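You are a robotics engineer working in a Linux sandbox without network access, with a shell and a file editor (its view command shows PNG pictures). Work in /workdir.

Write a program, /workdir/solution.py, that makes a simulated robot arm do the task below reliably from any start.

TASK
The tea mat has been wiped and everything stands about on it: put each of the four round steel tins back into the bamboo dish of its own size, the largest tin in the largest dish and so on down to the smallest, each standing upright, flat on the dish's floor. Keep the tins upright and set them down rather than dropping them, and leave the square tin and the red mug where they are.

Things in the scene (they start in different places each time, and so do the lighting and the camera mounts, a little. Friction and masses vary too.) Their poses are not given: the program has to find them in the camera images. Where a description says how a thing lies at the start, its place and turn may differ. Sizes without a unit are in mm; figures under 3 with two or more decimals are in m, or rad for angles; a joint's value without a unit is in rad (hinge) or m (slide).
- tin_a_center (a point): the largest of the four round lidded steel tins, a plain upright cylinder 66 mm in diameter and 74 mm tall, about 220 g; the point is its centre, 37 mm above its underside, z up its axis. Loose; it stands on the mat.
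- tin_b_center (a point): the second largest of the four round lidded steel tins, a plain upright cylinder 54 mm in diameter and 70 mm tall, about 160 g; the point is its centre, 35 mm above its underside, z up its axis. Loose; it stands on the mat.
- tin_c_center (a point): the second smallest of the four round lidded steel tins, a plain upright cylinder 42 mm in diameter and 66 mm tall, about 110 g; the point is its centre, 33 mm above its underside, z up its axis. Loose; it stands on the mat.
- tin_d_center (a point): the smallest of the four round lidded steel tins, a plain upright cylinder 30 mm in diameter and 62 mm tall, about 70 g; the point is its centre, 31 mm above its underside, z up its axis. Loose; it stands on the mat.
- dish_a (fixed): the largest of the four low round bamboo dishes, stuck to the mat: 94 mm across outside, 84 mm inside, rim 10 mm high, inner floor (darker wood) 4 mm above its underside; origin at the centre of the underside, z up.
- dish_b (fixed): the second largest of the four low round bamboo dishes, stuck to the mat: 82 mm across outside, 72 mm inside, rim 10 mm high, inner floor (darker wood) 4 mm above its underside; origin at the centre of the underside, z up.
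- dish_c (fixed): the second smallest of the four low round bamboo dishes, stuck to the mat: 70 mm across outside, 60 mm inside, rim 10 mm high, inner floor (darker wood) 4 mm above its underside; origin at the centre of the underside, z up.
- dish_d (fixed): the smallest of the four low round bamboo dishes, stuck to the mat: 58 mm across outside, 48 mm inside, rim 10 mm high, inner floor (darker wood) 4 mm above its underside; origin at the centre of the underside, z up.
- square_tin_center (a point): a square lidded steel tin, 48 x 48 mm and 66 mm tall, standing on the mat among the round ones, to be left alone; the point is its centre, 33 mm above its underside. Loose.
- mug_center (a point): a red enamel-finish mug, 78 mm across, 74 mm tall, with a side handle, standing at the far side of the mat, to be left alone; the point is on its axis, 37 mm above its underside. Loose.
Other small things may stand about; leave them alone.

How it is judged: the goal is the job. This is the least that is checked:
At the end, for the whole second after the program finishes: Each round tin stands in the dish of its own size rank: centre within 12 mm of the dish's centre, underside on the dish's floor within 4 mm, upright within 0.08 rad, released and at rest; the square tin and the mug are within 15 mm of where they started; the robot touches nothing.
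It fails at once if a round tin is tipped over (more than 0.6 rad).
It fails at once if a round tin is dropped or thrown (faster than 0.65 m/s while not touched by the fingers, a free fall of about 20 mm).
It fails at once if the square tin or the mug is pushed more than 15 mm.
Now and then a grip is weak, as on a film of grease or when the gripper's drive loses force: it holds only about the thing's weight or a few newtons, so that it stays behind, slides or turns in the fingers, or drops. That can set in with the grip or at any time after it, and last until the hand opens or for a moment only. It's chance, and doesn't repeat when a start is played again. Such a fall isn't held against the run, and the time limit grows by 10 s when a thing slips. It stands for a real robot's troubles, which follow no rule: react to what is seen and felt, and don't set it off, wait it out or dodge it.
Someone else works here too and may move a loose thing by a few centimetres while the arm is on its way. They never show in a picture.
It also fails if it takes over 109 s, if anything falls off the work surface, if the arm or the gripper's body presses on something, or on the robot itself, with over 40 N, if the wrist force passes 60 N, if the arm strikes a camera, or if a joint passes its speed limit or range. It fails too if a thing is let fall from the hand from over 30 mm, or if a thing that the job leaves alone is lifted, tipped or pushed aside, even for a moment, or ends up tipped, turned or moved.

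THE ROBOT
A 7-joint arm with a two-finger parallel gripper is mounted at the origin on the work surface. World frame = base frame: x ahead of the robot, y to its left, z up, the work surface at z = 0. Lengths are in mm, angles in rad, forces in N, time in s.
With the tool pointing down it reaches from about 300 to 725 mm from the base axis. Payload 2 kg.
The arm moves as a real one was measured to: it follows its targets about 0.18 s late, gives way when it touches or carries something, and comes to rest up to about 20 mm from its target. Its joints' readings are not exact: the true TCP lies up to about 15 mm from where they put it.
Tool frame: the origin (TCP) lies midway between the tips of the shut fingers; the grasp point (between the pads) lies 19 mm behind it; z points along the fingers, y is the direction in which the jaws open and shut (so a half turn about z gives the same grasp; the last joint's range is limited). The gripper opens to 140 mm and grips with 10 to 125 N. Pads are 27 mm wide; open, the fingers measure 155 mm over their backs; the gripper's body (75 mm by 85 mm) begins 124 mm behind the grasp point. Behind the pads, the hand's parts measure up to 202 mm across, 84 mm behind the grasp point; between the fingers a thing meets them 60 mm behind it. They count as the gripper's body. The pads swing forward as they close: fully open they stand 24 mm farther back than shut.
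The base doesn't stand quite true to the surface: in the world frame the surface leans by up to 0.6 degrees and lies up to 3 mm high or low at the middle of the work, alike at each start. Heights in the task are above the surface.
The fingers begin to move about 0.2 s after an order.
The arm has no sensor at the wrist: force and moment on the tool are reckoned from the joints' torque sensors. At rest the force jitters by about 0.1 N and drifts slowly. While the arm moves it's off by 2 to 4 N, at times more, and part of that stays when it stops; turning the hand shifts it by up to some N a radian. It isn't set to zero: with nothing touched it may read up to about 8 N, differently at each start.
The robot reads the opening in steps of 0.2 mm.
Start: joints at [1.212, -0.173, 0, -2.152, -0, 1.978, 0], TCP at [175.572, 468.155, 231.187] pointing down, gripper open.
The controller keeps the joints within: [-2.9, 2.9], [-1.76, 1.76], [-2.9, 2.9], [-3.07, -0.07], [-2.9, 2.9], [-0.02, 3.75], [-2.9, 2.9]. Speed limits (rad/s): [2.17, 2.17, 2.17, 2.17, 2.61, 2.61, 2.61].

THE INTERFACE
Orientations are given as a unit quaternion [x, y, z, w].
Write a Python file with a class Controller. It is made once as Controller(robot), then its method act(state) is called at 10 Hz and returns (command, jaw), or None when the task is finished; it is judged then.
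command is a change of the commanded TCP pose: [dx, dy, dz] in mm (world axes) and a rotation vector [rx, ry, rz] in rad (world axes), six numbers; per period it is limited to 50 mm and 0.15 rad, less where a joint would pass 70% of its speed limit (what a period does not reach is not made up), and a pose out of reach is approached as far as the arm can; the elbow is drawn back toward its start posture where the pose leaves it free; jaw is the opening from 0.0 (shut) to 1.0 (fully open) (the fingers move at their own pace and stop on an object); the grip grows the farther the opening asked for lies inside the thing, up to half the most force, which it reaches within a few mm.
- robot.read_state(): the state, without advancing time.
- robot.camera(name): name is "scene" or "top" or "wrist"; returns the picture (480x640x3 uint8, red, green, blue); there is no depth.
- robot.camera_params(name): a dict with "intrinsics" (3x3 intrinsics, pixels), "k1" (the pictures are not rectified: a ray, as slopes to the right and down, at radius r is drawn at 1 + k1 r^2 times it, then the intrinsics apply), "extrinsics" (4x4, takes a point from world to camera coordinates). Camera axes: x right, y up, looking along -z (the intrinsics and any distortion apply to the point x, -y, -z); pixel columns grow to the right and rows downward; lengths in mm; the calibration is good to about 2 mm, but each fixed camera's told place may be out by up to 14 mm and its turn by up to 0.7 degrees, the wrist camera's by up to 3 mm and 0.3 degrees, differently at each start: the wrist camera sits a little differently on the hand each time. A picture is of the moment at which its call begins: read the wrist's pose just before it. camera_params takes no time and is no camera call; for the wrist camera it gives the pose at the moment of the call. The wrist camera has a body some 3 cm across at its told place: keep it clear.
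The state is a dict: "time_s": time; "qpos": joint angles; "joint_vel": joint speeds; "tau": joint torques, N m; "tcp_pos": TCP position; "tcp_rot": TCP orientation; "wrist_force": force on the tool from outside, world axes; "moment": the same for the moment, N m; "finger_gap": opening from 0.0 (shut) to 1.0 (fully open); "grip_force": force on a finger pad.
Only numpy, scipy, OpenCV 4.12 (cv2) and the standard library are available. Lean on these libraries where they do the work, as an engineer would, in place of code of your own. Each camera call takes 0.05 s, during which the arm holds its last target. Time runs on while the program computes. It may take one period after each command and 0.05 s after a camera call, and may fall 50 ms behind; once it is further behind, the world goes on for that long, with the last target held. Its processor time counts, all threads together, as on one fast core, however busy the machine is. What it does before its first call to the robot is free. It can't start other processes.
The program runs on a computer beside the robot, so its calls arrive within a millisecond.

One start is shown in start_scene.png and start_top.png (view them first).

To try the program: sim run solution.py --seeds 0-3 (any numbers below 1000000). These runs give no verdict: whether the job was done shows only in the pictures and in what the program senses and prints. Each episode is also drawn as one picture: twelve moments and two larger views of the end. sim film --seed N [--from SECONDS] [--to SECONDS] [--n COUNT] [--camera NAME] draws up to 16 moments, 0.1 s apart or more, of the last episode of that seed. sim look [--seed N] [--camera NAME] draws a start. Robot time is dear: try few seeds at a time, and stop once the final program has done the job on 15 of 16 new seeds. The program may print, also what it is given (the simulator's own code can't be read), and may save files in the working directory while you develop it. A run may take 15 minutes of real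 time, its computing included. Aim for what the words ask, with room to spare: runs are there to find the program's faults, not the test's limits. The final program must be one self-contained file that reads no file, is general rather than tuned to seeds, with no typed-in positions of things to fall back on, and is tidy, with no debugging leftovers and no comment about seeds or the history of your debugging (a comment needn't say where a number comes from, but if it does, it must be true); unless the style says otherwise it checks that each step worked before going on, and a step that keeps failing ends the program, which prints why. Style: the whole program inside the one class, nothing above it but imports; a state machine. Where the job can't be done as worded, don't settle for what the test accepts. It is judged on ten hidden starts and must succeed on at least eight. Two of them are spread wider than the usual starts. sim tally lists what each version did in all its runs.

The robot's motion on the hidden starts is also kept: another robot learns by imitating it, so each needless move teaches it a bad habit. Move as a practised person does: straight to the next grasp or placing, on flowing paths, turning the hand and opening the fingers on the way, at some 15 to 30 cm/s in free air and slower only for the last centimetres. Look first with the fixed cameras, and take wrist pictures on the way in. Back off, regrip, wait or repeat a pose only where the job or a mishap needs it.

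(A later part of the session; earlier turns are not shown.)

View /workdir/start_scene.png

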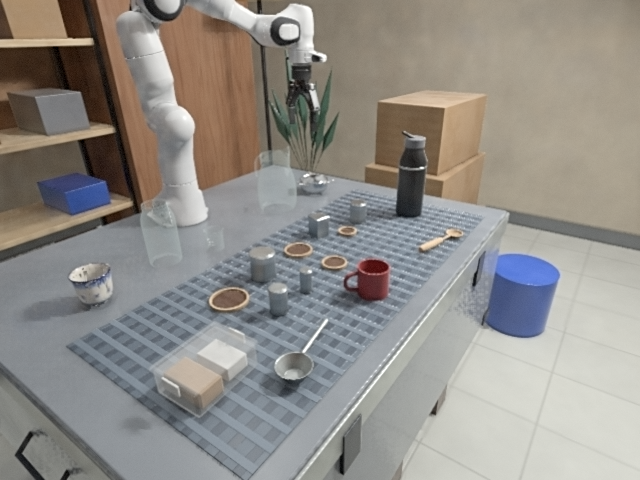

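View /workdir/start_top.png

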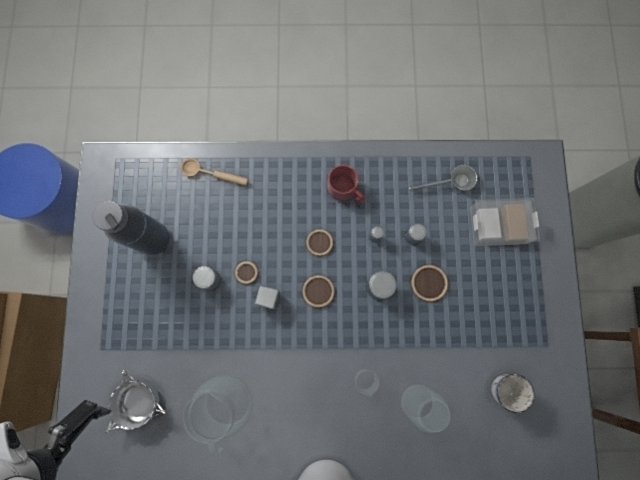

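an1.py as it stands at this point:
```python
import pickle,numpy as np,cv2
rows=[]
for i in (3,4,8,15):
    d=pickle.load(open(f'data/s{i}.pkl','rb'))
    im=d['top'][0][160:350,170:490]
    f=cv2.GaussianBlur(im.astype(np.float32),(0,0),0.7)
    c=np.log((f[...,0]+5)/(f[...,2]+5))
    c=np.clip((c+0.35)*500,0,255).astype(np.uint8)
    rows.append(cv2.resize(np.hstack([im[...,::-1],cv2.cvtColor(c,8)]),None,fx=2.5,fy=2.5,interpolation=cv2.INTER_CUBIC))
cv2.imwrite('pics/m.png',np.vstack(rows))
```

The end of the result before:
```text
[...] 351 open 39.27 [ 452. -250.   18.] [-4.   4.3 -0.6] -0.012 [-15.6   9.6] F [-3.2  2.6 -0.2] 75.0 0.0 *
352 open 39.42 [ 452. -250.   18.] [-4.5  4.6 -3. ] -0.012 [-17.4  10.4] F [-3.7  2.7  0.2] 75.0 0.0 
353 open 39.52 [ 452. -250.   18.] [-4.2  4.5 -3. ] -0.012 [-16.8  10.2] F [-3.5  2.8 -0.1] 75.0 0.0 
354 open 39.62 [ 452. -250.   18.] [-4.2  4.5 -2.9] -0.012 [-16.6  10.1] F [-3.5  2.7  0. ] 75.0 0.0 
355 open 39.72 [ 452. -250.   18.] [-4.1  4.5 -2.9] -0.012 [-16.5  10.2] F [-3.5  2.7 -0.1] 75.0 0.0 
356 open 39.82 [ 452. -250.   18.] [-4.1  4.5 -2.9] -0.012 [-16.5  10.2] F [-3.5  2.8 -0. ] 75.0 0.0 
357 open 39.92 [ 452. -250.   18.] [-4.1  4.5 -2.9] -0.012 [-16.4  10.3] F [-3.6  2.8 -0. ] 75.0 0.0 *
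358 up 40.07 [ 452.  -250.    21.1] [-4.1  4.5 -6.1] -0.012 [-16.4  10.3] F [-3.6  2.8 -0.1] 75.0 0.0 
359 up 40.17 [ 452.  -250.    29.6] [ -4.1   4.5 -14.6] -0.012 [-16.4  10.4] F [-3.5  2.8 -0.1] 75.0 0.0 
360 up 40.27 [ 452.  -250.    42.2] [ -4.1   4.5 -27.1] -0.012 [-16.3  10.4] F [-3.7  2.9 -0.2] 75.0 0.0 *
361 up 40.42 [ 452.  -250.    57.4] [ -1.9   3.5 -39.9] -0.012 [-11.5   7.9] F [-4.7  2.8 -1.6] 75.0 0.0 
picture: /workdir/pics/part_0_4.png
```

```bash
cd /workdir; cat > solution.py <<'E'
import itertools

import cv2
import numpy as np
from scipy import ndimage
from scipy.spatial.transform import Rotation


class Controller:
    """Puts four round tins into the dishes of their size.

    The top camera maps the mat, the wrist camera corrects each target on the
    way in. Every state is a method that moves the reference pose and returns
    the state for the next period. Units are mm, rad, N and s.
    """

    # Rows of the map: round tins (largest first), their dishes, the square tin.
    TINS, DISHES, SQUARE = range(4), range(4, 8), 8
    NAMES = "abcd"
    RADIUS = np.array([33, 27, 21, 15, 47, 41, 35, 29, 27.0])
    HEIGHT = np.array([74, 70, 66, 62, 10, 10, 10, 10, 66.0])
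    SQUARE_CORNER = 34.0
    DISH_FLOOR = 4.0
    TALLEST = 74.0

    STROKE = 140.0
    FINGER_ROOM = 15.0      # between an open pad and the tin
    GRASP_HEIGHT = 22.0     # of the fingertips above the tin's underside

    PERIOD = 0.1
    LAGS = np.array([0.14, 0.165, 0.2, 0.25, 0.36])  # averaged, the arm's response
    SPEED, CLIMB_SPEED, TOUCH_SPEED, ACCEL = 270.0, 190.0, 30.0, 650.0
    TURN_SPEED, TURN_ACCEL = 1.2, 4.0
    MAX_TRIES = 5

    CELL = 2.0              # grid of the rectified pictures
    ANGLES = np.arange(72) * np.pi / 36
    SPOKES = np.c_[np.cos(ANGLES), np.sin(ANGLES), np.zeros(72)]

    def __init__(self, robot):
        cv2.setNumThreads(1)
        self.robot = robot
        self.rng = np.random.default_rng(0)
        self.state = self.survey
        self.ref = None
        self.jaw = self.STROKE
        self.place = np.zeros((9, 2))       # the map, in the arm's frame
        self.seen = np.full(9, -np.inf)     # when the wrist camera last saw each
        self.shift = np.zeros(2)            # from the top camera's frame to the arm's
        self.level = 0.0                    # height of the mat in the arm's frame
        self.todo = list(self.TINS)
        self.tries = np.zeros(4, int)
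        self.shot_time = -np.inf

    def act(self, state):
        self.sense(state)
        following = self.state()
        if following is None:
            return None
        if following != self.state:
            self.state, self.since = following, self.now
        return self.drive(), float(np.clip(self.jaw / self.STROKE, 0, 1))

    # ------------------------------------------------------------------ states

    def survey(self):
        """Map the mat with the top camera."""
        if self.map_mat():
            return self.next_tin()
        return self.survey if self.now < 2 else self.give_up("tins or dishes not found")

    def reach(self):
        """Fly to the tin and lower the open fingers round it."""
        tin = self.tin
        if self.picture_due(self.remaining() < 260):
            self.look()
        if self.ref[2] > self.leg["free"] + 15:
            self.jaw = self.opening(tin)
        goal = self.place[tin]
        fresh = self.now - self.seen[tin] < 0.7
        if self.inside_gate() and np.linalg.norm(goal - self.ref[:2]) > self.FINGER_ROOM - 3:
            return self.retry("has moved")
        if np.linalg.norm(goal - self.leg["aimed"]) > 12:
            self.aim_hand(tin, goal)
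        self.follow(goal, self.level + self.GRASP_HEIGHT, fresh and self.lateral_error(goal) < 6)
        if self.leg["waited"] > 2.0:
            return self.begin_search()
        if self.remaining() < 1 and self.pose[2] - self.ref[2] < 7:
            self.jaw = 2 * self.RADIUS[tin] - 20
            return self.grip
        if self.now - self.since > 15:
            return self.give_up("the hand does not get down to the tin")
        return self.reach

    def grip(self):
        """Close the fingers, and go on once they press on a thing of the right size."""
        width = 2 * self.RADIUS[self.tin]
        if self.force > 30 and width - 10 < self.gap < width + 4:
            along = self.tool[:2, 0]
            self.offset = (self.place[self.tin] - self.pose[:2]) @ along
            self.hang = self.pose[2] - self.level
            self.held_gap, self.slide = self.gap, 0.0
            self.source = self.place[self.tin].copy()
            return self.begin_carry()
        if self.now - self.since > 1.0:
            self.report(f"no firm grip ({self.force:.0f} N at {self.gap:.0f} mm)")
            return self.begin_release()
        return self.grip

    def carry(self):
        """Take the tin to just above its dish's floor, watching the grip."""
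        dish = self.tin + 4
        if self.picture_due(True):
            self.look(holding=True)
        self.place[self.tin] = self.pose[:2] + self.offset * self.tool[:2, 0]
        if self.gap < self.held_gap - 6:
            self.report("slipped out of the fingers")
            return self.begin_search()
        goal = self.hand_over(self.place[dish])
        known = self.now - self.seen[dish] < 2.0
        self.follow(goal, self.rest_height() + 6, known and self.lateral_error(goal) < 3.5)
        if self.leg["waited"] > 4.0:
            return self.give_up("cannot line up with the dish")
        if self.remaining() < 1:
            self.unloaded = []
            return self.set_down
        return self.carry

    def set_down(self):
        """Sink slowly until the tin is felt to stand."""
        self.ref[2] -= self.TOUCH_SPEED * self.step_time()
        above = self.pose[2] - self.rest_height()
        self.unloaded.append(self.lift_force)
        pressed = self.lift_force - np.median(self.unloaded[:3]) > 2.5
        stalled = self.error[2] < -2.5 and abs(self.sink_rate) < 10
        if (above < 10 and pressed and stalled) or self.error[2] < -9 or above < -8:
            self.place[self.tin] = self.pose[:2] + self.offset * self.tool[:2, 0]
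            self.ref[2] = self.pose[2]
            self.bias[2] = 0.0
            return self.begin_release()
        return self.set_down

    def release(self):
        """Open the fingers and see where the tin stands."""
        if self.gap < self.jaw - 10:
            stuck = self.now - self.since > 2
            return self.give_up("the fingers do not open") if stuck else self.release
        self.look()
        if self.seated(self.tin):
            self.report(f"set down {self.miss(self.tin):.1f} mm from its dish's centre")
            self.todo.remove(self.tin)
            return self.next_tin()
        return self.retry("is not in its dish")

    def search(self):
        """Rise for a wider view until the tin is seen standing still."""
        self.follow(self.leg["end"], self.leg["z"][-1], True)
        if self.picture_due(True):
            before, seen = self.place[self.tin].copy(), self.seen[self.tin]
            self.look(wanted=self.tin)
            still = np.linalg.norm(self.place[self.tin] - before) < 3
            if still and self.since < seen < self.seen[self.tin]:
                return self.retry("found again")
        if self.now - self.since > 4:
            return self.give_up(f"tin {self.NAMES[self.tin]} is not to be seen standing")
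        return self.search

    def withdraw(self):
        """Lift the hand clear of the last tin."""
        self.follow(self.leg["end"], self.leg["z"][-1], True)
        if self.remaining() > 1 or self.pose[2] < self.ref[2] - 8:
            return self.withdraw
        print("all four tins stand in their dishes")
        return None

    # ------------------------------------------------------------- transitions

    def next_tin(self):
        """Start on the first tin of the shortest tour, or withdraw."""
        if not self.todo:
            self.plan_rise(self.level + self.TALLEST + 35)
            return self.withdraw

        def length(order):
            stops = [self.ref[:2]] + [self.place[k] for t in order for k in (t, t + 4)]
            return np.linalg.norm(np.diff(stops, axis=0), axis=1).sum()

        self.tin = min(itertools.permutations(self.todo), key=length)[0]
        return self.begin_reach()

    def begin_reach(self):
        clear = self.level + self.TALLEST + 8
        goal = self.place[self.tin]
        self.plan_leg(goal, self.level + self.GRASP_HEIGHT, free=clear, top=clear + 45,
                      home=clear + 8, gate=self.level + self.HEIGHT[self.tin] + 16, end_speed=15)
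        self.aim_hand(self.tin, goal)
        self.since = self.now
        return self.reach

    def begin_carry(self):
        dish = self.place[self.tin + 4]
        base = self.level + self.hang
        clear = base + self.TALLEST + 10
        self.plan_leg(dish, self.rest_height() + 6, free=clear - 25, top=clear + 22,
                      home=clear - 25, gate=base + 22, end_speed=self.TOUCH_SPEED)
        self.aim_hand(self.tin, dish)
        self.bias[2] += 5
        return self.carry

    def begin_release(self):
        self.jaw = self.opening(self.tin)
        return self.release

    def begin_search(self):
        self.jaw = self.opening(self.tin)
        self.plan_rise(self.level + 200)
        return self.search

    def retry(self, why):
        self.report(why)
        self.tries[self.tin] += 1
        if self.tries[self.tin] >= self.MAX_TRIES:
            return self.give_up(f"tin {self.NAMES[self.tin]} keeps failing")
        return self.begin_reach()

    def report(self, news):
        print(f"{self.now:5.1f} s: tin {self.NAMES[self.tin]} {news}")

    @staticmethod
    def give_up(why):
        print(f"giving up: {why}")

    # ---------------------------------------------------------------- geometry

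    def opening(self, tin):
        return 2 * (self.RADIUS[tin] + self.FINGER_ROOM)

    def miss(self, tin):
        return np.linalg.norm(self.place[tin] - self.place[tin + 4])

    def seated(self, tin):
        return self.miss(tin) < 7

    def rest_height(self):
        """Height of the TCP when the held tin stands on a dish's floor."""
        return self.level + self.DISH_FLOOR + self.hang + self.slide

    def hand_over(self, spot):
        """Where the TCP has to be for the held tin to be over a spot."""
        yaw = self.leg["yaw"]
        return spot - self.offset * np.array([np.cos(yaw), np.sin(yaw)])

    def room(self, points, tin):
        """Distance from points to the nearest tall thing other than the given tin."""
        others = [k for k in (*self.TINS, self.SQUARE) if k != tin]
        radii = np.where(np.array(others) == self.SQUARE, self.SQUARE_CORNER, self.RADIUS[others])
        gaps = np.linalg.norm(points[..., None, :] - self.place[others], axis=-1) - radii
        return np.minimum(gaps.min(-1), self.clutter_room(points))

    def clutter_room(self, points):
        cells = (points - self.shift - self.clutter_origin) / self.CELL
        return ndimage.map_coordinates(self.clutter, np.moveaxis(cells, -1, 0), order=1, mode="nearest")

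    def aim_hand(self, tin, spot):
        """Choose the least turn of the hand that leaves the fingers room at a spot."""
        bearing = np.arctan2(spot[1], spot[0])
        yaws = self.ref[5] + np.arange(-63, 64) * 0.05
        yaws = yaws[np.abs(yaws - bearing) < 2.2]
        ahead = np.c_[np.cos(yaws), np.sin(yaws)][:, None]
        aside = np.c_[np.sin(yaws), -np.cos(yaws)][:, None]

        def outline(points):
            points = np.array(points, float)
            return spot + points[:, :1] * ahead + points[:, 1:] * aside

        back = self.opening(tin) / 2 + 10
        pads = outline([(x, y) for x in (-14, 0, 14) for y in (-back, back)])
        body = outline([(x, y) for x in (-20, 20) for y in (-95, 95)] + [(-85, -30)])
        cost = (np.maximum(22 - self.room(pads, tin).min(1), 0) ** 2 / 60
                + np.maximum(25 - self.clutter_room(body).min(1), 0) / 25
                + np.abs(yaws - self.ref[5]))
        self.leg["yaw"], self.leg["aimed"] = yaws[cost.argmin()], spot.copy()

    # ------------------------------------------------------------------ motion

    def sense(self, state):
        self.now = state["time_s"]
        self.tool = Rotation.from_quat(state["tcp_rot"]).as_matrix()
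        self.gap = state["finger_gap"] * self.STROKE
        self.force = state["grip_force"]
        self.lift_force = state["wrist_force"][2]
        yaw = np.arctan2(self.tool[1, 0], self.tool[0, 0])
        pose = np.r_[state["tcp_pos"], self.tool[1, 2], -self.tool[0, 2], yaw]
        if self.ref is None:
            self.ref = pose * [1, 1, 1, 0, 0, 1]
            self.bias = pose - self.ref
            self.times, self.sent, self.wanted = [self.now], [pose], [self.ref.copy()]
            self.pose, self.sensed, self.since = pose, self.now - self.PERIOD, self.now
            self.speed = self.turn_rate = 0.0
        dt = self.now - self.sensed
        self.sink_rate = (self.pose[2] - pose[2]) / dt
        self.pose, self.sensed = pose, self.now
        self.error = self.lagged(self.wanted) - pose

        # Friction and load keep the arm off its target: learn by how much, and add it.
        gain = 1 - np.exp(-dt / np.array([0.2, 0.2, 0.25, 0.6, 0.6, 0.6]))
        if self.state in (self.grip, self.release):
            gain[:] = 0
        if self.state == self.set_down:
            gain[2] = 0
        limit = np.array([25, 25, 25, 0.05, 0.05, 0.05])
        self.bias += gain * (np.clip(self.lagged(self.sent) - pose, -limit, limit) - self.bias)

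    def lagged(self, history):
        """Where an arm free of friction would be now, given the history of its targets."""
        return np.array([np.interp(self.now - self.LAGS, self.times[-16:], column).mean()
                         for column in np.transpose(history[-16:])])

    def step_time(self):
        """Time the next command has to cover: one period and any taken by pictures."""
        return min(self.now + self.PERIOD - self.times[-1], 0.15)

    def drive(self):
        """The command that takes the arm's target to the reference pose."""
        last, target = self.sent[-1], self.ref + self.bias
        self.times += [max(self.now, self.times[-1]), self.now + self.PERIOD]
        self.sent += [last, target]
        self.wanted += [self.wanted[-1], self.ref.copy()]
        old, new = (Rotation.from_rotvec([*p[3:5], 0]) * Rotation.from_rotvec([0, 0, p[5]])
                    for p in (last, target))
        return np.r_[target[:3] - last[:3], (new * old.inv()).as_rotvec()]

    def plan_leg(self, end, end_z, free, top, home, gate, end_speed):
        """Plan an arch: straight up to `free`, over at `top`, straight down from `home`.

        The hand goes below `gate` only when it is lined up with its goal.
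        """
        start, start_z = self.ref[:2].copy(), self.ref[2]
        span = max(np.linalg.norm(end - start), 1e-3)
        free = max(free, start_z)
        top = max(free, home, min(top, home + span / 2))
        out = min(span / 2, 2 * (top - free) + 1e-3)
        back = min(span - out, 2 * (top - home) + 1e-3, 150)
        t = np.linspace(0, 1, 20)
        x = np.r_[0, out * t ** 2, span - back * (1 - t) ** 2, span]
        z = np.r_[start_z, top - (top - free) * (1 - t) ** 2, top - (top - home) * t ** 2, end_z]
        self.start_leg(start, end, x / span, z, free, gate, end_speed)

    def plan_rise(self, height):
        here = self.ref[:2].copy()
        z = np.array([self.ref[2], max(height, self.ref[2])])
        self.start_leg(here, here, np.array([0.0, 1.0]), z, height, -np.inf, 15)

    def start_leg(self, start, end, share, z, free, gate, end_speed):
        steps = np.hypot(np.diff(share) * np.linalg.norm(end - start), np.diff(z))
        arc = np.r_[0, np.cumsum(steps + 1e-6)]
        descent = slice(None, z.argmax() - 1 if z.argmax() else None, -1)
        self.leg = dict(start=start, end=end.copy(), share=share, z=z, arc=arc, at=0.0, free=free,
                        gate=np.interp(gate, z[descent], arc[descent]), end_speed=end_speed,
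                        yaw=self.ref[5], waited=0.0)
        self.speed = 0.0

    def remaining(self):
        return self.leg["arc"][-1] - self.leg["at"]

    def inside_gate(self):
        return self.leg["at"] > self.leg["gate"] + 1

    def lateral_error(self, goal):
        return np.linalg.norm(goal - self.leg["end"] + self.error[:2])

    def follow(self, goal, goal_z, lined_up):
        """Advance along the leg, bending its end toward the latest goal."""
        leg, dt = self.leg, self.step_time()
        pull = (goal - leg["end"]) * min(1, dt / 0.15)
        leg["end"] += pull * min(1, 120 * dt / max(np.linalg.norm(pull), 1e-6))
        leg["z"][-1] = goal_z

        turn = leg["yaw"] - self.ref[5]
        if self.ref[2] > leg["free"] - 1 or leg["at"] > leg["arc"][1]:
            rate = np.sign(turn) * min(self.TURN_SPEED, self.braking(abs(turn), self.TURN_ACCEL, dt))
            self.turn_rate += np.clip(rate - self.turn_rate, -self.TURN_ACCEL * dt * 2, self.TURN_ACCEL * dt * 2)
            self.ref[5] += self.turn_rate * dt

        ahead = np.interp(leg["at"] + np.array([0, 40]), leg["arc"], leg["z"])
        steep = abs(ahead[1] - ahead[0]) / 40
        limit = self.SPEED + (self.CLIMB_SPEED - self.SPEED) * steep
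        limit = min(limit, leg["end_speed"] + self.braking(self.remaining(), 0.3 * self.ACCEL, dt))
        if not self.inside_gate() and not (lined_up and abs(turn) < 0.1):
            limit = min(limit, self.braking(leg["gate"] - leg["at"], self.ACCEL, dt))
            leg["waited"] += dt * (limit < 10)
        self.speed = min(limit, self.speed + self.ACCEL * dt)
        leg["at"] = min(leg["at"] + self.speed * dt, leg["arc"][-1])
        share = np.interp(leg["at"], leg["arc"], leg["share"])
        self.ref[:2] = leg["start"] + share * (leg["end"] - leg["start"])
        self.ref[2] = np.interp(leg["at"], leg["arc"], leg["z"])

    @staticmethod
    def braking(distance, accel, dt):
        """Speed for the next step from which a stop within the distance is possible."""
        distance = max(distance, 0)
        return min(distance / dt, np.sqrt((accel * dt / 2) ** 2 + 2 * accel * distance) - accel * dt / 2)

    # ------------------------------------------------------------------ vision

    def picture_due(self, useful):
        return useful and self.now - self.shot_time > 0.2

    def shoot(self, name):
        camera = self.robot.camera_params(name)
        self.shot_time = self.now
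        image = self.robot.camera(name)
        self.now = self.robot.read_state()["time_s"]
        return dict(camera, image=image, eye=np.linalg.inv(camera["extrinsics"])[:3, 3])

    @staticmethod
    def project(view, points):
        local = points @ view["extrinsics"][:3, :3].T + view["extrinsics"][:3, 3]
        slopes = local[..., :2] * [1, -1] / -local[..., 2:]
        slopes *= 1 + view["k1"] * np.minimum((slopes ** 2).sum(-1, keepdims=True), 1.5)
        return (slopes * np.diag(view["intrinsics"])[:2] + view["intrinsics"][:2, 2]).astype(np.float32)

    def sample(self, view, points):
        """Warmth (log of red over blue) and log brightness at a 2-D array of world points."""
        pixels = cv2.remap(view["image"], self.project(view, points), None, cv2.INTER_LINEAR,
                           borderMode=cv2.BORDER_REPLICATE)
        logs = np.log(pixels.astype(np.float32) + 5)
        return logs[..., 0] - logs[..., 2], logs[..., 1]

    def likeness(self, thing, warmth, light):
        """Higher on the thing than round it: bamboo is warm, steel neutral, the mat blue."""
        if thing in self.DISHES:
            return np.clip(warmth, -0.4, 0.3) + 0.4 * light
        return 0.3 * light - np.abs(warmth - 0.04)

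    def grid(self, low, high, z):
        x, y = np.meshgrid(*(np.arange(a, b, self.CELL) for a, b in zip(low, high)), indexing="ij")
        return np.dstack([x, y, np.full_like(x, z)])

    def candidates(self, thing, grid, warmth, light, allowed, count):
        """The best (place, score) matches of the thing's round outline in a rectified picture."""
        smooth = cv2.GaussianBlur(self.likeness(thing, warmth, light), (0, 0), 0.8)
        gx, gy = np.gradient(smooth)
        size = np.hypot(gx, gy) + (0.05 if thing in self.DISHES else 0.025)
        radius = self.RADIUS[thing] / self.CELL
        i, j = np.mgrid[(slice(-int(radius) - 3, int(radius) + 4),) * 2]
        distance = np.hypot(i, j) + 1e-6
        ring = np.exp(-(distance - radius) ** 2)
        ring /= ring.sum() * distance
        score = -cv2.filter2D(gx / size, -1, ring * i) - cv2.filter2D(gy / size, -1, ring * j)
        if thing not in self.DISHES:
            allowed = allowed & (cv2.blur(warmth, (9, 9)) < 0.15)
        score = np.where(allowed, score, -1).astype(np.float32)
        found = []
        for _ in range(count):
            _, best, _, (column, row) = cv2.minMaxLoc(score)
            found.append((grid[row, column, :2], best))
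            cv2.circle(score, (column, row), 10, -1, -1)
        return found

    def fit_circle(self, view, thing, guess, z):
        """Fit the thing's outline in the plane at height z.

        Gives the centre, the radius, the centre if the radius is taken as
        known, and the share of the outline that supports the fit.
        """
        nominal = self.RADIUS[thing]
        pixel = max((view["eye"][2] - z) / view["intrinsics"][0, 0], 0.5)
        radii = nominal + np.arange(-6, 6.1, 0.25)
        points = np.r_[guess, z] + self.SPOKES[:, None] * radii[:, None]
        profiles = self.likeness(thing, *self.sample(view, points))
        fall = -4 * pixel * ndimage.gaussian_filter1d(profiles, 3 * pixel, order=1, mode="nearest")
        edge = radii[fall.argmax(1)]
        valid = (fall.max(1) > 0.02) & (np.abs(edge - nominal) < 5.9)
        if valid.sum() < 15:
            return guess, nominal, guess, 0.0
        basis = np.c_[self.SPOKES[:, :2], np.ones(len(edge))]
        triples = self.rng.choice(np.flatnonzero(valid), (100, 3))
        trials = np.linalg.solve(basis[triples] + 1e-6 * np.eye(3), edge[triples][..., None])[..., 0]
        tolerance = 0.5 + 0.45 * pixel
        support = valid & (np.abs(trials @ basis.T - edge) < tolerance)
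        support &= np.abs(trials[:, 2:] - nominal) < 1 + 0.07 * nominal
        good = support[support.sum(1).argmax()]
        for _ in range(2):
            fit = np.linalg.lstsq(basis[good], edge[good], rcond=None)[0]
            good = valid & (np.abs(basis @ fit - edge) < tolerance)
        sized = np.linalg.lstsq(basis[good, :2], edge[good] - nominal - 0.4 * pixel, rcond=None)[0]
        return guess + fit[:2], fit[2] - 0.4 * pixel, guess + sized, good.mean()

    def map_mat(self):
        """Find every tin and dish in the top picture, and the room round everything else."""
        view = self.shoot("top")
        low, high = (280, -560), (860, 560)
        free = None
        for things, z in ((self.DISHES, 10), ((*self.TINS, self.SQUARE), 68)):
            grid = self.grid(low, high, z)
            warmth, light = self.sample(view, grid)
            if free is None:
                free = np.linalg.norm(grid[..., :2], axis=2) < 780
            for thing in things:
                matches = []
                for guess, score in self.candidates(thing, grid, warmth, light, free, 2):
                    centre, _, _, share = self.fit_circle(view, thing, guess, self.HEIGHT[thing])
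                    matches.append((score, guess) if thing == self.SQUARE else (score * share, centre))
                quality, self.place[thing] = max(matches, key=lambda match: match[0])
                if quality < 0.3:
                    return False
                free &= np.linalg.norm(grid[..., :2] - self.place[thing], axis=2) > self.RADIUS[thing]

        # Clutter is what is darker or less blue than the mat round it, and not on the map.
        warmth, light = (cv2.GaussianBlur(a, (0, 0), 1.5) for a in (warmth, light))
        mat = cv2.blur(cv2.morphologyEx(warmth, cv2.MORPH_OPEN, np.ones((71, 71))), (25, 25))
        clutter = (warmth - mat > 0.13) | (light < np.median(light) - 0.9)
        for thing, place in enumerate(self.place):
            scale = (view["eye"][2] - z) / (view["eye"][2] - self.HEIGHT[thing])
            drawn = view["eye"][:2] + scale * (place - view["eye"][:2])
            clutter &= np.linalg.norm(grid[..., :2] - drawn, axis=2) > self.RADIUS[thing] + 20
        clutter = ndimage.binary_opening(clutter, iterations=2)
        self.clutter = ndimage.distance_transform_edt(~clutter) * self.CELL
        self.clutter_origin = np.array(low)
        self.mapped = self.place.copy()
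        return True

    def look(self, holding=False, wanted=None):
        """Correct the map, and the height of the mat, from a wrist picture."""
        view = self.shoot("wrist")
        drifts, levels = [], []
        for thing in (*self.DISHES, *self.TINS, self.SQUARE):
            if holding and thing == self.tin:
                continue
            z = self.level + self.HEIGHT[thing]
            if thing != wanted and np.any(np.abs(self.project(view, np.r_[self.place[thing], z]) - (320, 240)) > (330, 250)):
                continue
            fix = self.locate(view, thing, z, 200 if thing == wanted else None)
            if fix is None:
                continue
            self.place[thing], level = fix
            self.seen[thing] = self.now
            if level is not None:
                levels.append(level)
            if thing in self.DISHES:
                drifts.append(self.place[thing] - self.mapped[thing])
        if levels:
            self.level += 0.5 * (np.median(levels) - self.level)
        if drifts:
            shift = np.mean(drifts, axis=0)
            self.place[np.isinf(self.seen)] += shift - self.shift
            self.shift = shift

    def locate(self, view, thing, z, reach):
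        """Look for a thing near its place on the map: its new place and the mat's height there."""
        dish = thing in self.DISHES
        if reach is None:
            reach = (14 if np.isfinite(self.seen[thing]) else 40) if dish else 75
        margin = reach + self.RADIUS[thing] + 8
        grid = self.grid(self.place[thing] - margin, self.place[thing] + margin, z)
        allowed = np.linalg.norm(grid[..., :2] - self.place[thing], axis=2) < reach
        if thing == self.SQUARE:
            for tin in self.TINS:
                allowed &= np.linalg.norm(grid[..., :2] - self.place[tin], axis=2) > 40
        for guess, score in self.candidates(thing, grid, *self.sample(view, grid), allowed, 2):
            if thing == self.SQUARE:
                return (guess, None) if score > 0.45 else None
            if score < (0.17 if dish else 0.3):
                return None
            centre, radius, sized, share = self.fit_circle(view, thing, guess, z)
            if share > 0.7:
                scale = self.RADIUS[thing] / radius
                eye = view["eye"]
                return eye[:2] + scale * (centre - eye[:2]), eye[2] + scale * (z - eye[2]) - self.HEIGHT[thing]
            if share > (0.33 if dish else 0.5):
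                return sized, None
        return None
E
cat > devtail.py <<'E'


import pickle, os, time
Base = Controller
class Controller(Base):
    def __init__(s, robot):
        super().__init__(robot); s.log=[]; s.views=[]; s.fits=[]; s.dir='/workdir/data/run_'+os.urandom(3).hex(); os.makedirs(s.dir); print(s.dir)
    def shoot(s, name):
        v=super().shoot(name); f=f'{s.dir}/{len(s.views)}.npy'; np.save(f,v['image'])
        s.views.append(dict(v,image=f,name=name,t=s.now,state=s.state.__name__,pose=s.pose.copy(),tool=s.tool.copy(),place=s.place.copy(),level=s.level,tin=getattr(s,'tin',None),gap=s.gap,hang=getattr(s,'hang',None),offset=getattr(s,'offset',None))); return v
    def act(s, st):
        t=time.process_time(); name=s.state.__name__
        try: out=super().act(st)
        except Exception:
            import traceback; traceback.print_exc(); out=None
        s.log.append(dict(st=st,state=name,ref=s.ref.copy(),bias=s.bias.copy(),err=s.error.copy(),pose=s.pose.copy(),place=s.place.copy(),level=s.level,seen=s.seen.copy(),now=s.now,tin=getattr(s,'tin',0),jaw=s.jaw,cpu=time.process_time()-t,slide=getattr(s,'slide',0),out=out))
        if out is None or len(s.log)%10==0: pickle.dump((s.log,s.views),open(s.dir+'/log.pkl','wb'))
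        return out
E
cat > dev.sh <<'E'
cat solution.py devtail.py > dev.py; sim run dev.py --seeds $1
E
cat > show.py <<'E'
import pickle,sys,numpy as np
np.set_printoptions(precision=1,suppress=True,linewidth=250,floatmode='fixed')
L,V=pickle.load(open(f'data/run_{sys.argv[1]}/log.pkl','rb'))
a,b=(float(sys.argv[2]),float(sys.argv[3])) if len(sys.argv)>2 else (0,999)
for p,e in zip([L[0]]+L,L):
    s=e['st']
    if not a<=s['time_s']<=b: continue
    v=np.linalg.norm(e['pose'][:3]-p['pose'][:3])/max(1e-3,s['time_s']-p['st']['time_s']);k=e['tin']
    print(f"{s['time_s']:.2f} {e['state'][:6]:6}",e['pose'][:3],f"y{e['pose'][5]:.2f} v{v:3.0f} rz{e['ref'][2]:.0f} e",e['err'][:3],'b',e['bias'][:3],f"Fz{s['wrist_force'][2]:.1f} g{s['finger_gap']*140:.1f}/{s['grip_force']:.0f} T",e['place'][k],'D',e['place'][k+4],f"L{e['level']:.1f} s{e['slide']:.0f}",''.join(str(i) for i in range(9) if e['seen'][i]==e['now']))
E
cat > t_top.py <<'E'
import pickle,numpy as np,cv2,time
from solution import Controller
class R:
    def __init__(s,d): s.d=d
    def camera(s,n): return s.d[n][0]
    def camera_params(s,n): return s.d[n][1]
    def read_state(s): return s.d['state']
ims=[]
for i in range(16):
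    d=pickle.load(open(f'data/s{i}.pkl','rb'));c=Controller(R(d));c.now=0;t=time.time();ok=c.map_mat();print(i,ok,round(time.time()-t,2))
    v=c.shoot('top');g=c.grid((280,-560),(860,560),68)
    o=cv2.remap(v['image'],c.project(v,g),None,1)[...,::-1].copy()
    if ok:o[c.clutter==0,1]=200
    for k,p in enumerate(c.place): cv2.circle(o,(int((p[1]+560)/2),int((p[0]-280)/2)),int(c.RADIUS[k]/2),(0,0,255) if k<8 else (255,0,0))
    ims.append(o[::-1,::-1])
cv2.imwrite('pics/m.png',np.vstack([np.hstack(ims[i*4:i*4+4]) for i in range(4)]))
E
python3 t_top.py
```

View /workdir/pics/m.png

```text
Traceback (most recent call last):
  File "/workdir/t_top.py", line 10, in <module>
    d=pickle.load(open(f'data/s{i}.pkl','rb'));c=Controller(R(d));c.now=0;t=time.time();ok=c.map_mat();print(i,ok,round(time.time()-t,2))
                                                                                           ~~~~~~~~~^^
  File "/workdir/solution.py", line 503, in map_mat
    centre, _, _, share = self.fit_circle(view, thing, guess, self.HEIGHT[thing])
                          ~~~~~~~~~~~~~~~^^^^^^^^^^^^^^^^^^^^^^^^^^^^^^^^^^^^^^^^
  File "/workdir/solution.py", line 479, in fit_circle
    trials = np.linalg.solve(basis[triples] + 1e-6 * np.eye(3), edge[triples][..., None])[..., 0]
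             ~~~~~~~~~~~~~~~^^^^^^^^^^^^^^^^^^^^^^^^^^^^^^^^^^^^^^^^^^^^^^^^^^^^^^^^^^^^^
numpy.linalg.LinAlgError: Singular matrix
```

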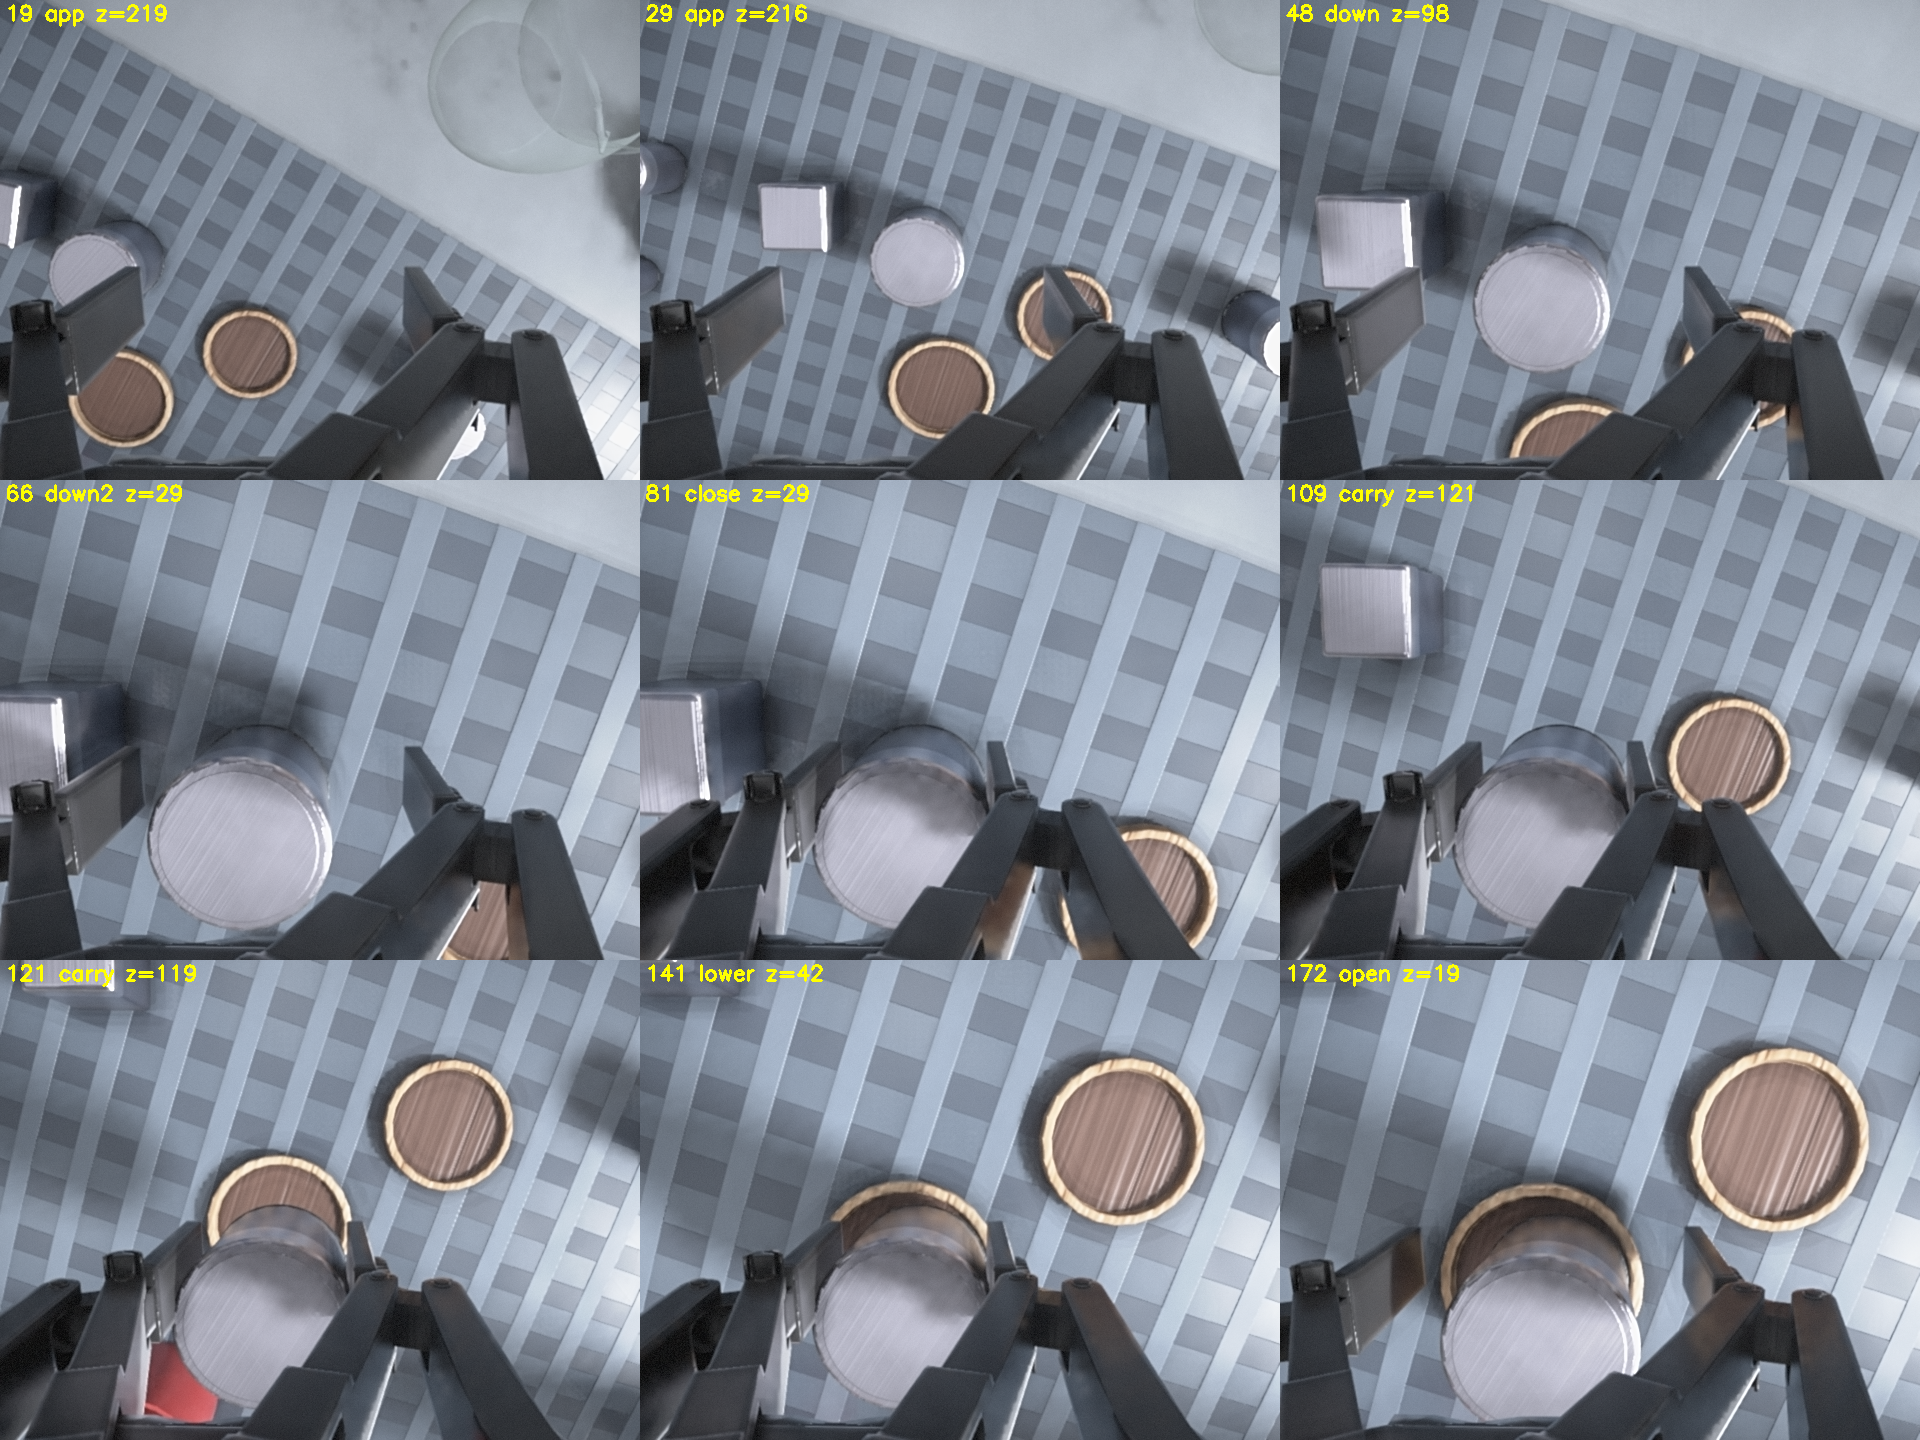

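```bash
cd /workdir; sed -i 's|trials = np.linalg.solve(basis\[triples\] + 1e-6 \* np.eye(3), edge\[triples\]\[..., None\])\[..., 0\]|trials = (np.linalg.pinv(basis[triples]) @ edge[triples][..., None])[..., 0]|' solution.py; python3 t_top.py
```

View /workdir/pics/m.png

```text
0 True 0.8
1 True 0.72
2 True 0.73
3 True 0.73
4 True 0.7
5 True 0.71
6 True 0.72
7 True 0.7
8 True 0.71
9 True 0.67
10 True 0.57
11 True 0.54
12 True 0.63
13 True 0.63
14 True 0.55
15 True 0.66
```

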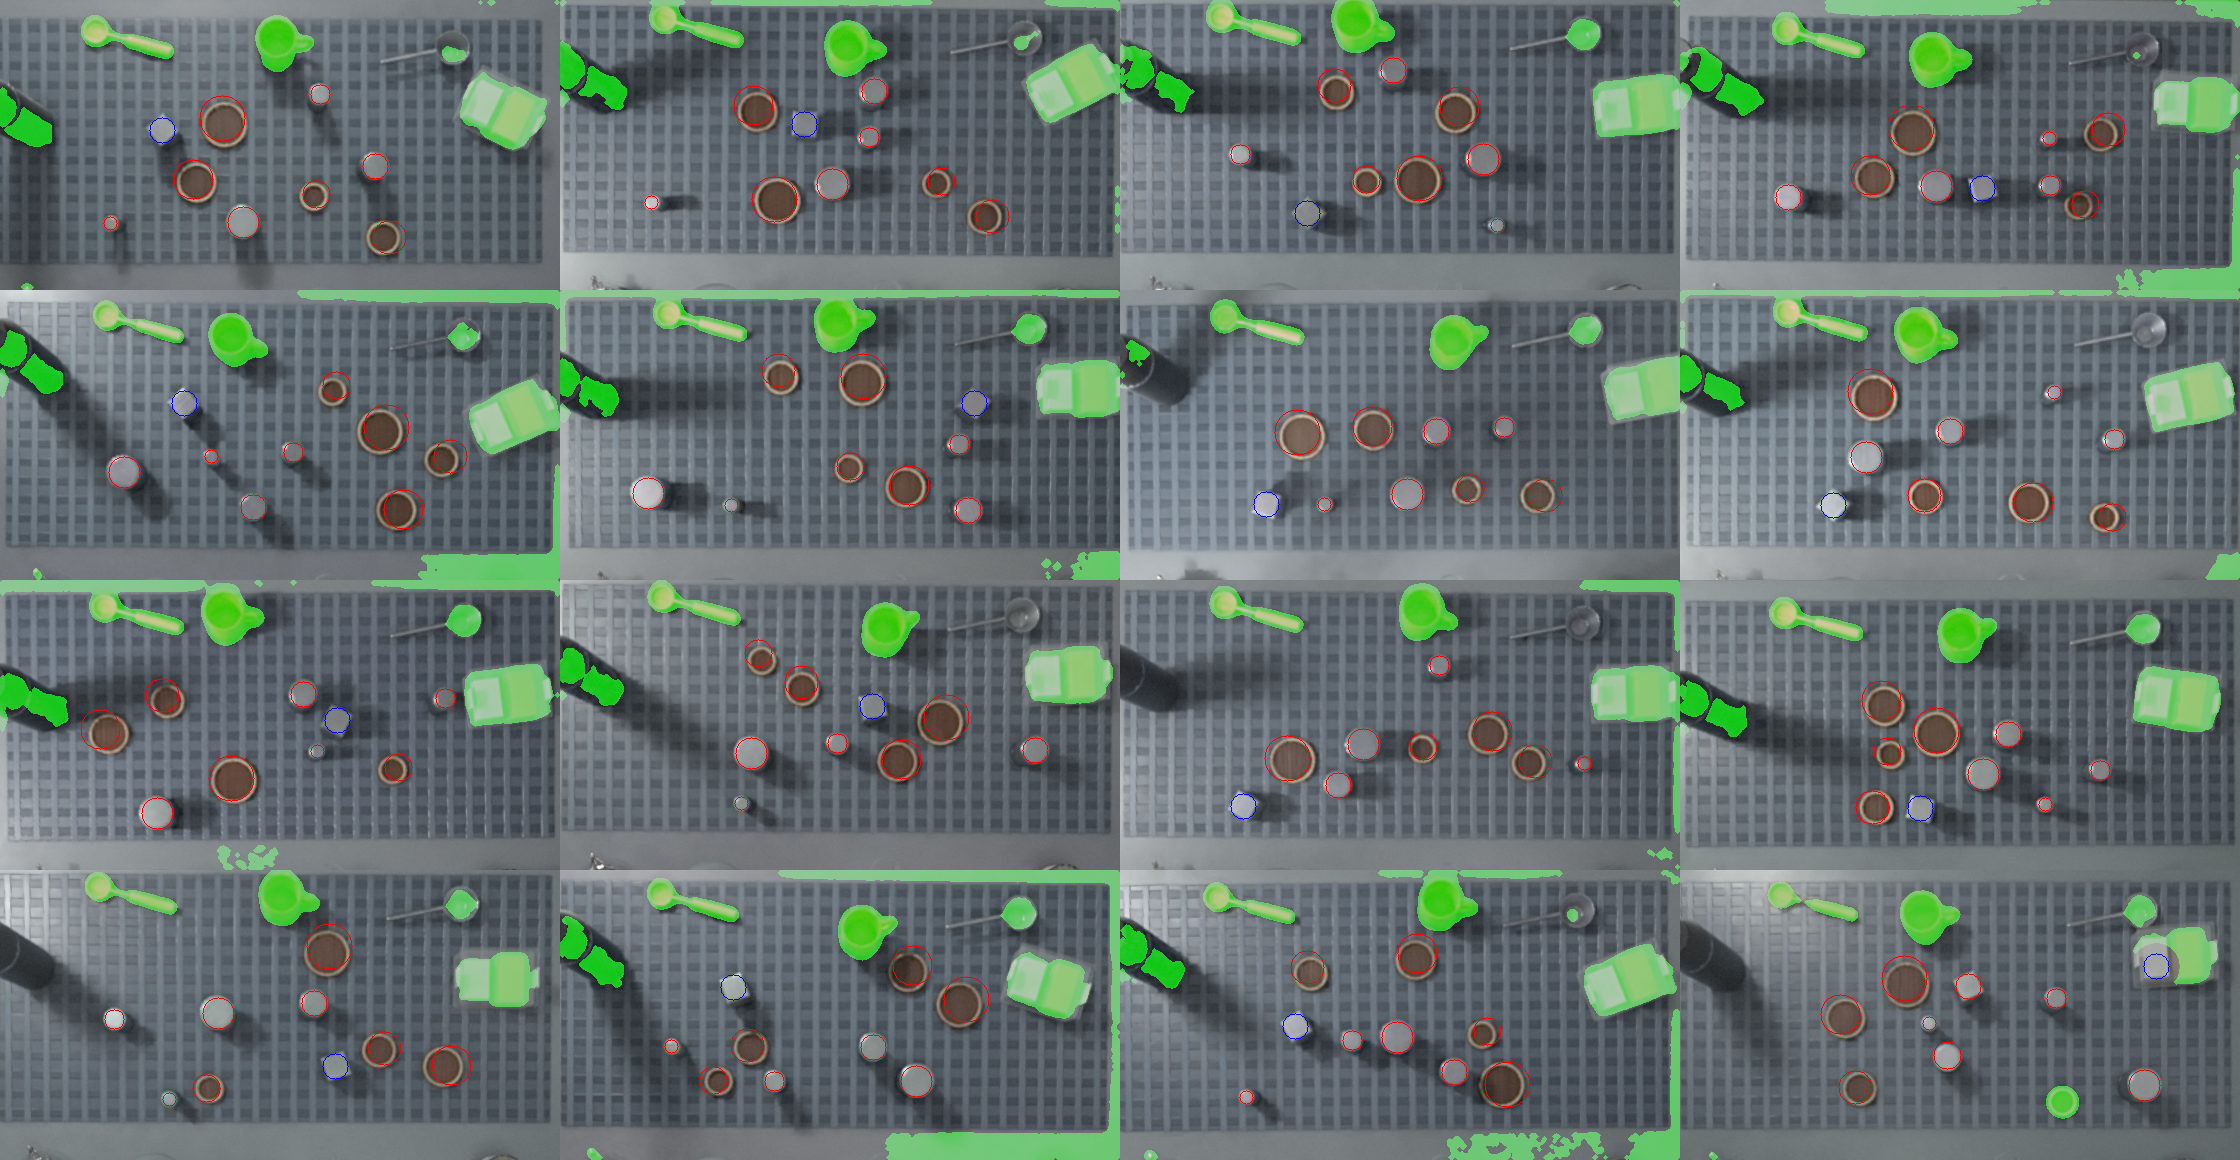

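```bash
cd /workdir; python3 - <<'E'
s=open('solution.py').read()
s=s.replace('''        profiles = self.likeness(thing, *self.sample(view, points))
''','''        warmth, light = self.sample(view, points)
        profiles = self.likeness(thing, warmth, light)
''')
s=s.replace('''        if valid.sum() < 15:
''','''        if thing in self.DISHES:
            valid &= (warmth * (np.abs(edge[:, None] - radii - 2.5) < 1.5)).max(1) > 0.12
        if valid.sum() < 15:
''')
s=s.replace("return np.clip(warmth, -0.4, 0.3) + 0.4 * light","return np.clip(warmth, -0.4, 0.4) + 0.3 * light")
s=s.replace("(0.05 if thing in self.DISHES else 0.025)","(0.07 if thing in self.DISHES else 0.025)")
s=s.replace('''        # Clutter is what is darker or less blue than the mat round it, and not on the map.
        warmth, light = (cv2.GaussianBlur(a, (0, 0), 1.5) for a in (warmth, light))
''','''        # Clutter is less blue than the mat, or dark without the mat's weave, and not on the map.
        warmth, light = (cv2.GaussianBlur(a, (0, 0), 1.2) for a in (warmth, light))
        weave = cv2.blur(np.abs(light - cv2.blur(light, (11, 1))), (11, 7))
''')
s=s.replace("(light < np.median(light) - 0.9)","(light < np.median(light) - np.where(weave < 0.03, 0.25, 1.0))")
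open('solution.py','w').write(s)
E
python3 t_top.py | tr '\n' ' '; sh dev.sh 4
```

View /workdir/pics/m.png

```text
0 True 0.7 1 True 0.59 2 True 0.71 3 True 0.69 4 True 0.69 5 True 0.7 6 True 0.68 7 True 0.71 8 True 0.71 9 True 0.74 10 True 0.74 11 True 0.76 12 True 0.75 13 True 0.76 14 True 0.63 15 True 0.71 seed 4: ran (30.42 s, 0.22 s of it while the program computed)
  peaks (forces smoothed over 0.04 s; joint_speed as a share of its limit): {'wrist_N': 8.37, 'joint_speed': 0.49}
  printed:
    /workdir/data/run_b89479
      7.6 s: tin b set down 5.1 mm from its dish's centre
     14.3 s: tin a set down 5.3 mm from its dish's centre
     21.9 s: tin d set down 3.4 mm from its dish's centre
     28.1 s: tin c set down 5.9 mm from its dish's centre
    all four tins stand in their dishes
seed 4 drawn, picture: /workdir/pics/film_19_4.png
1 run
```

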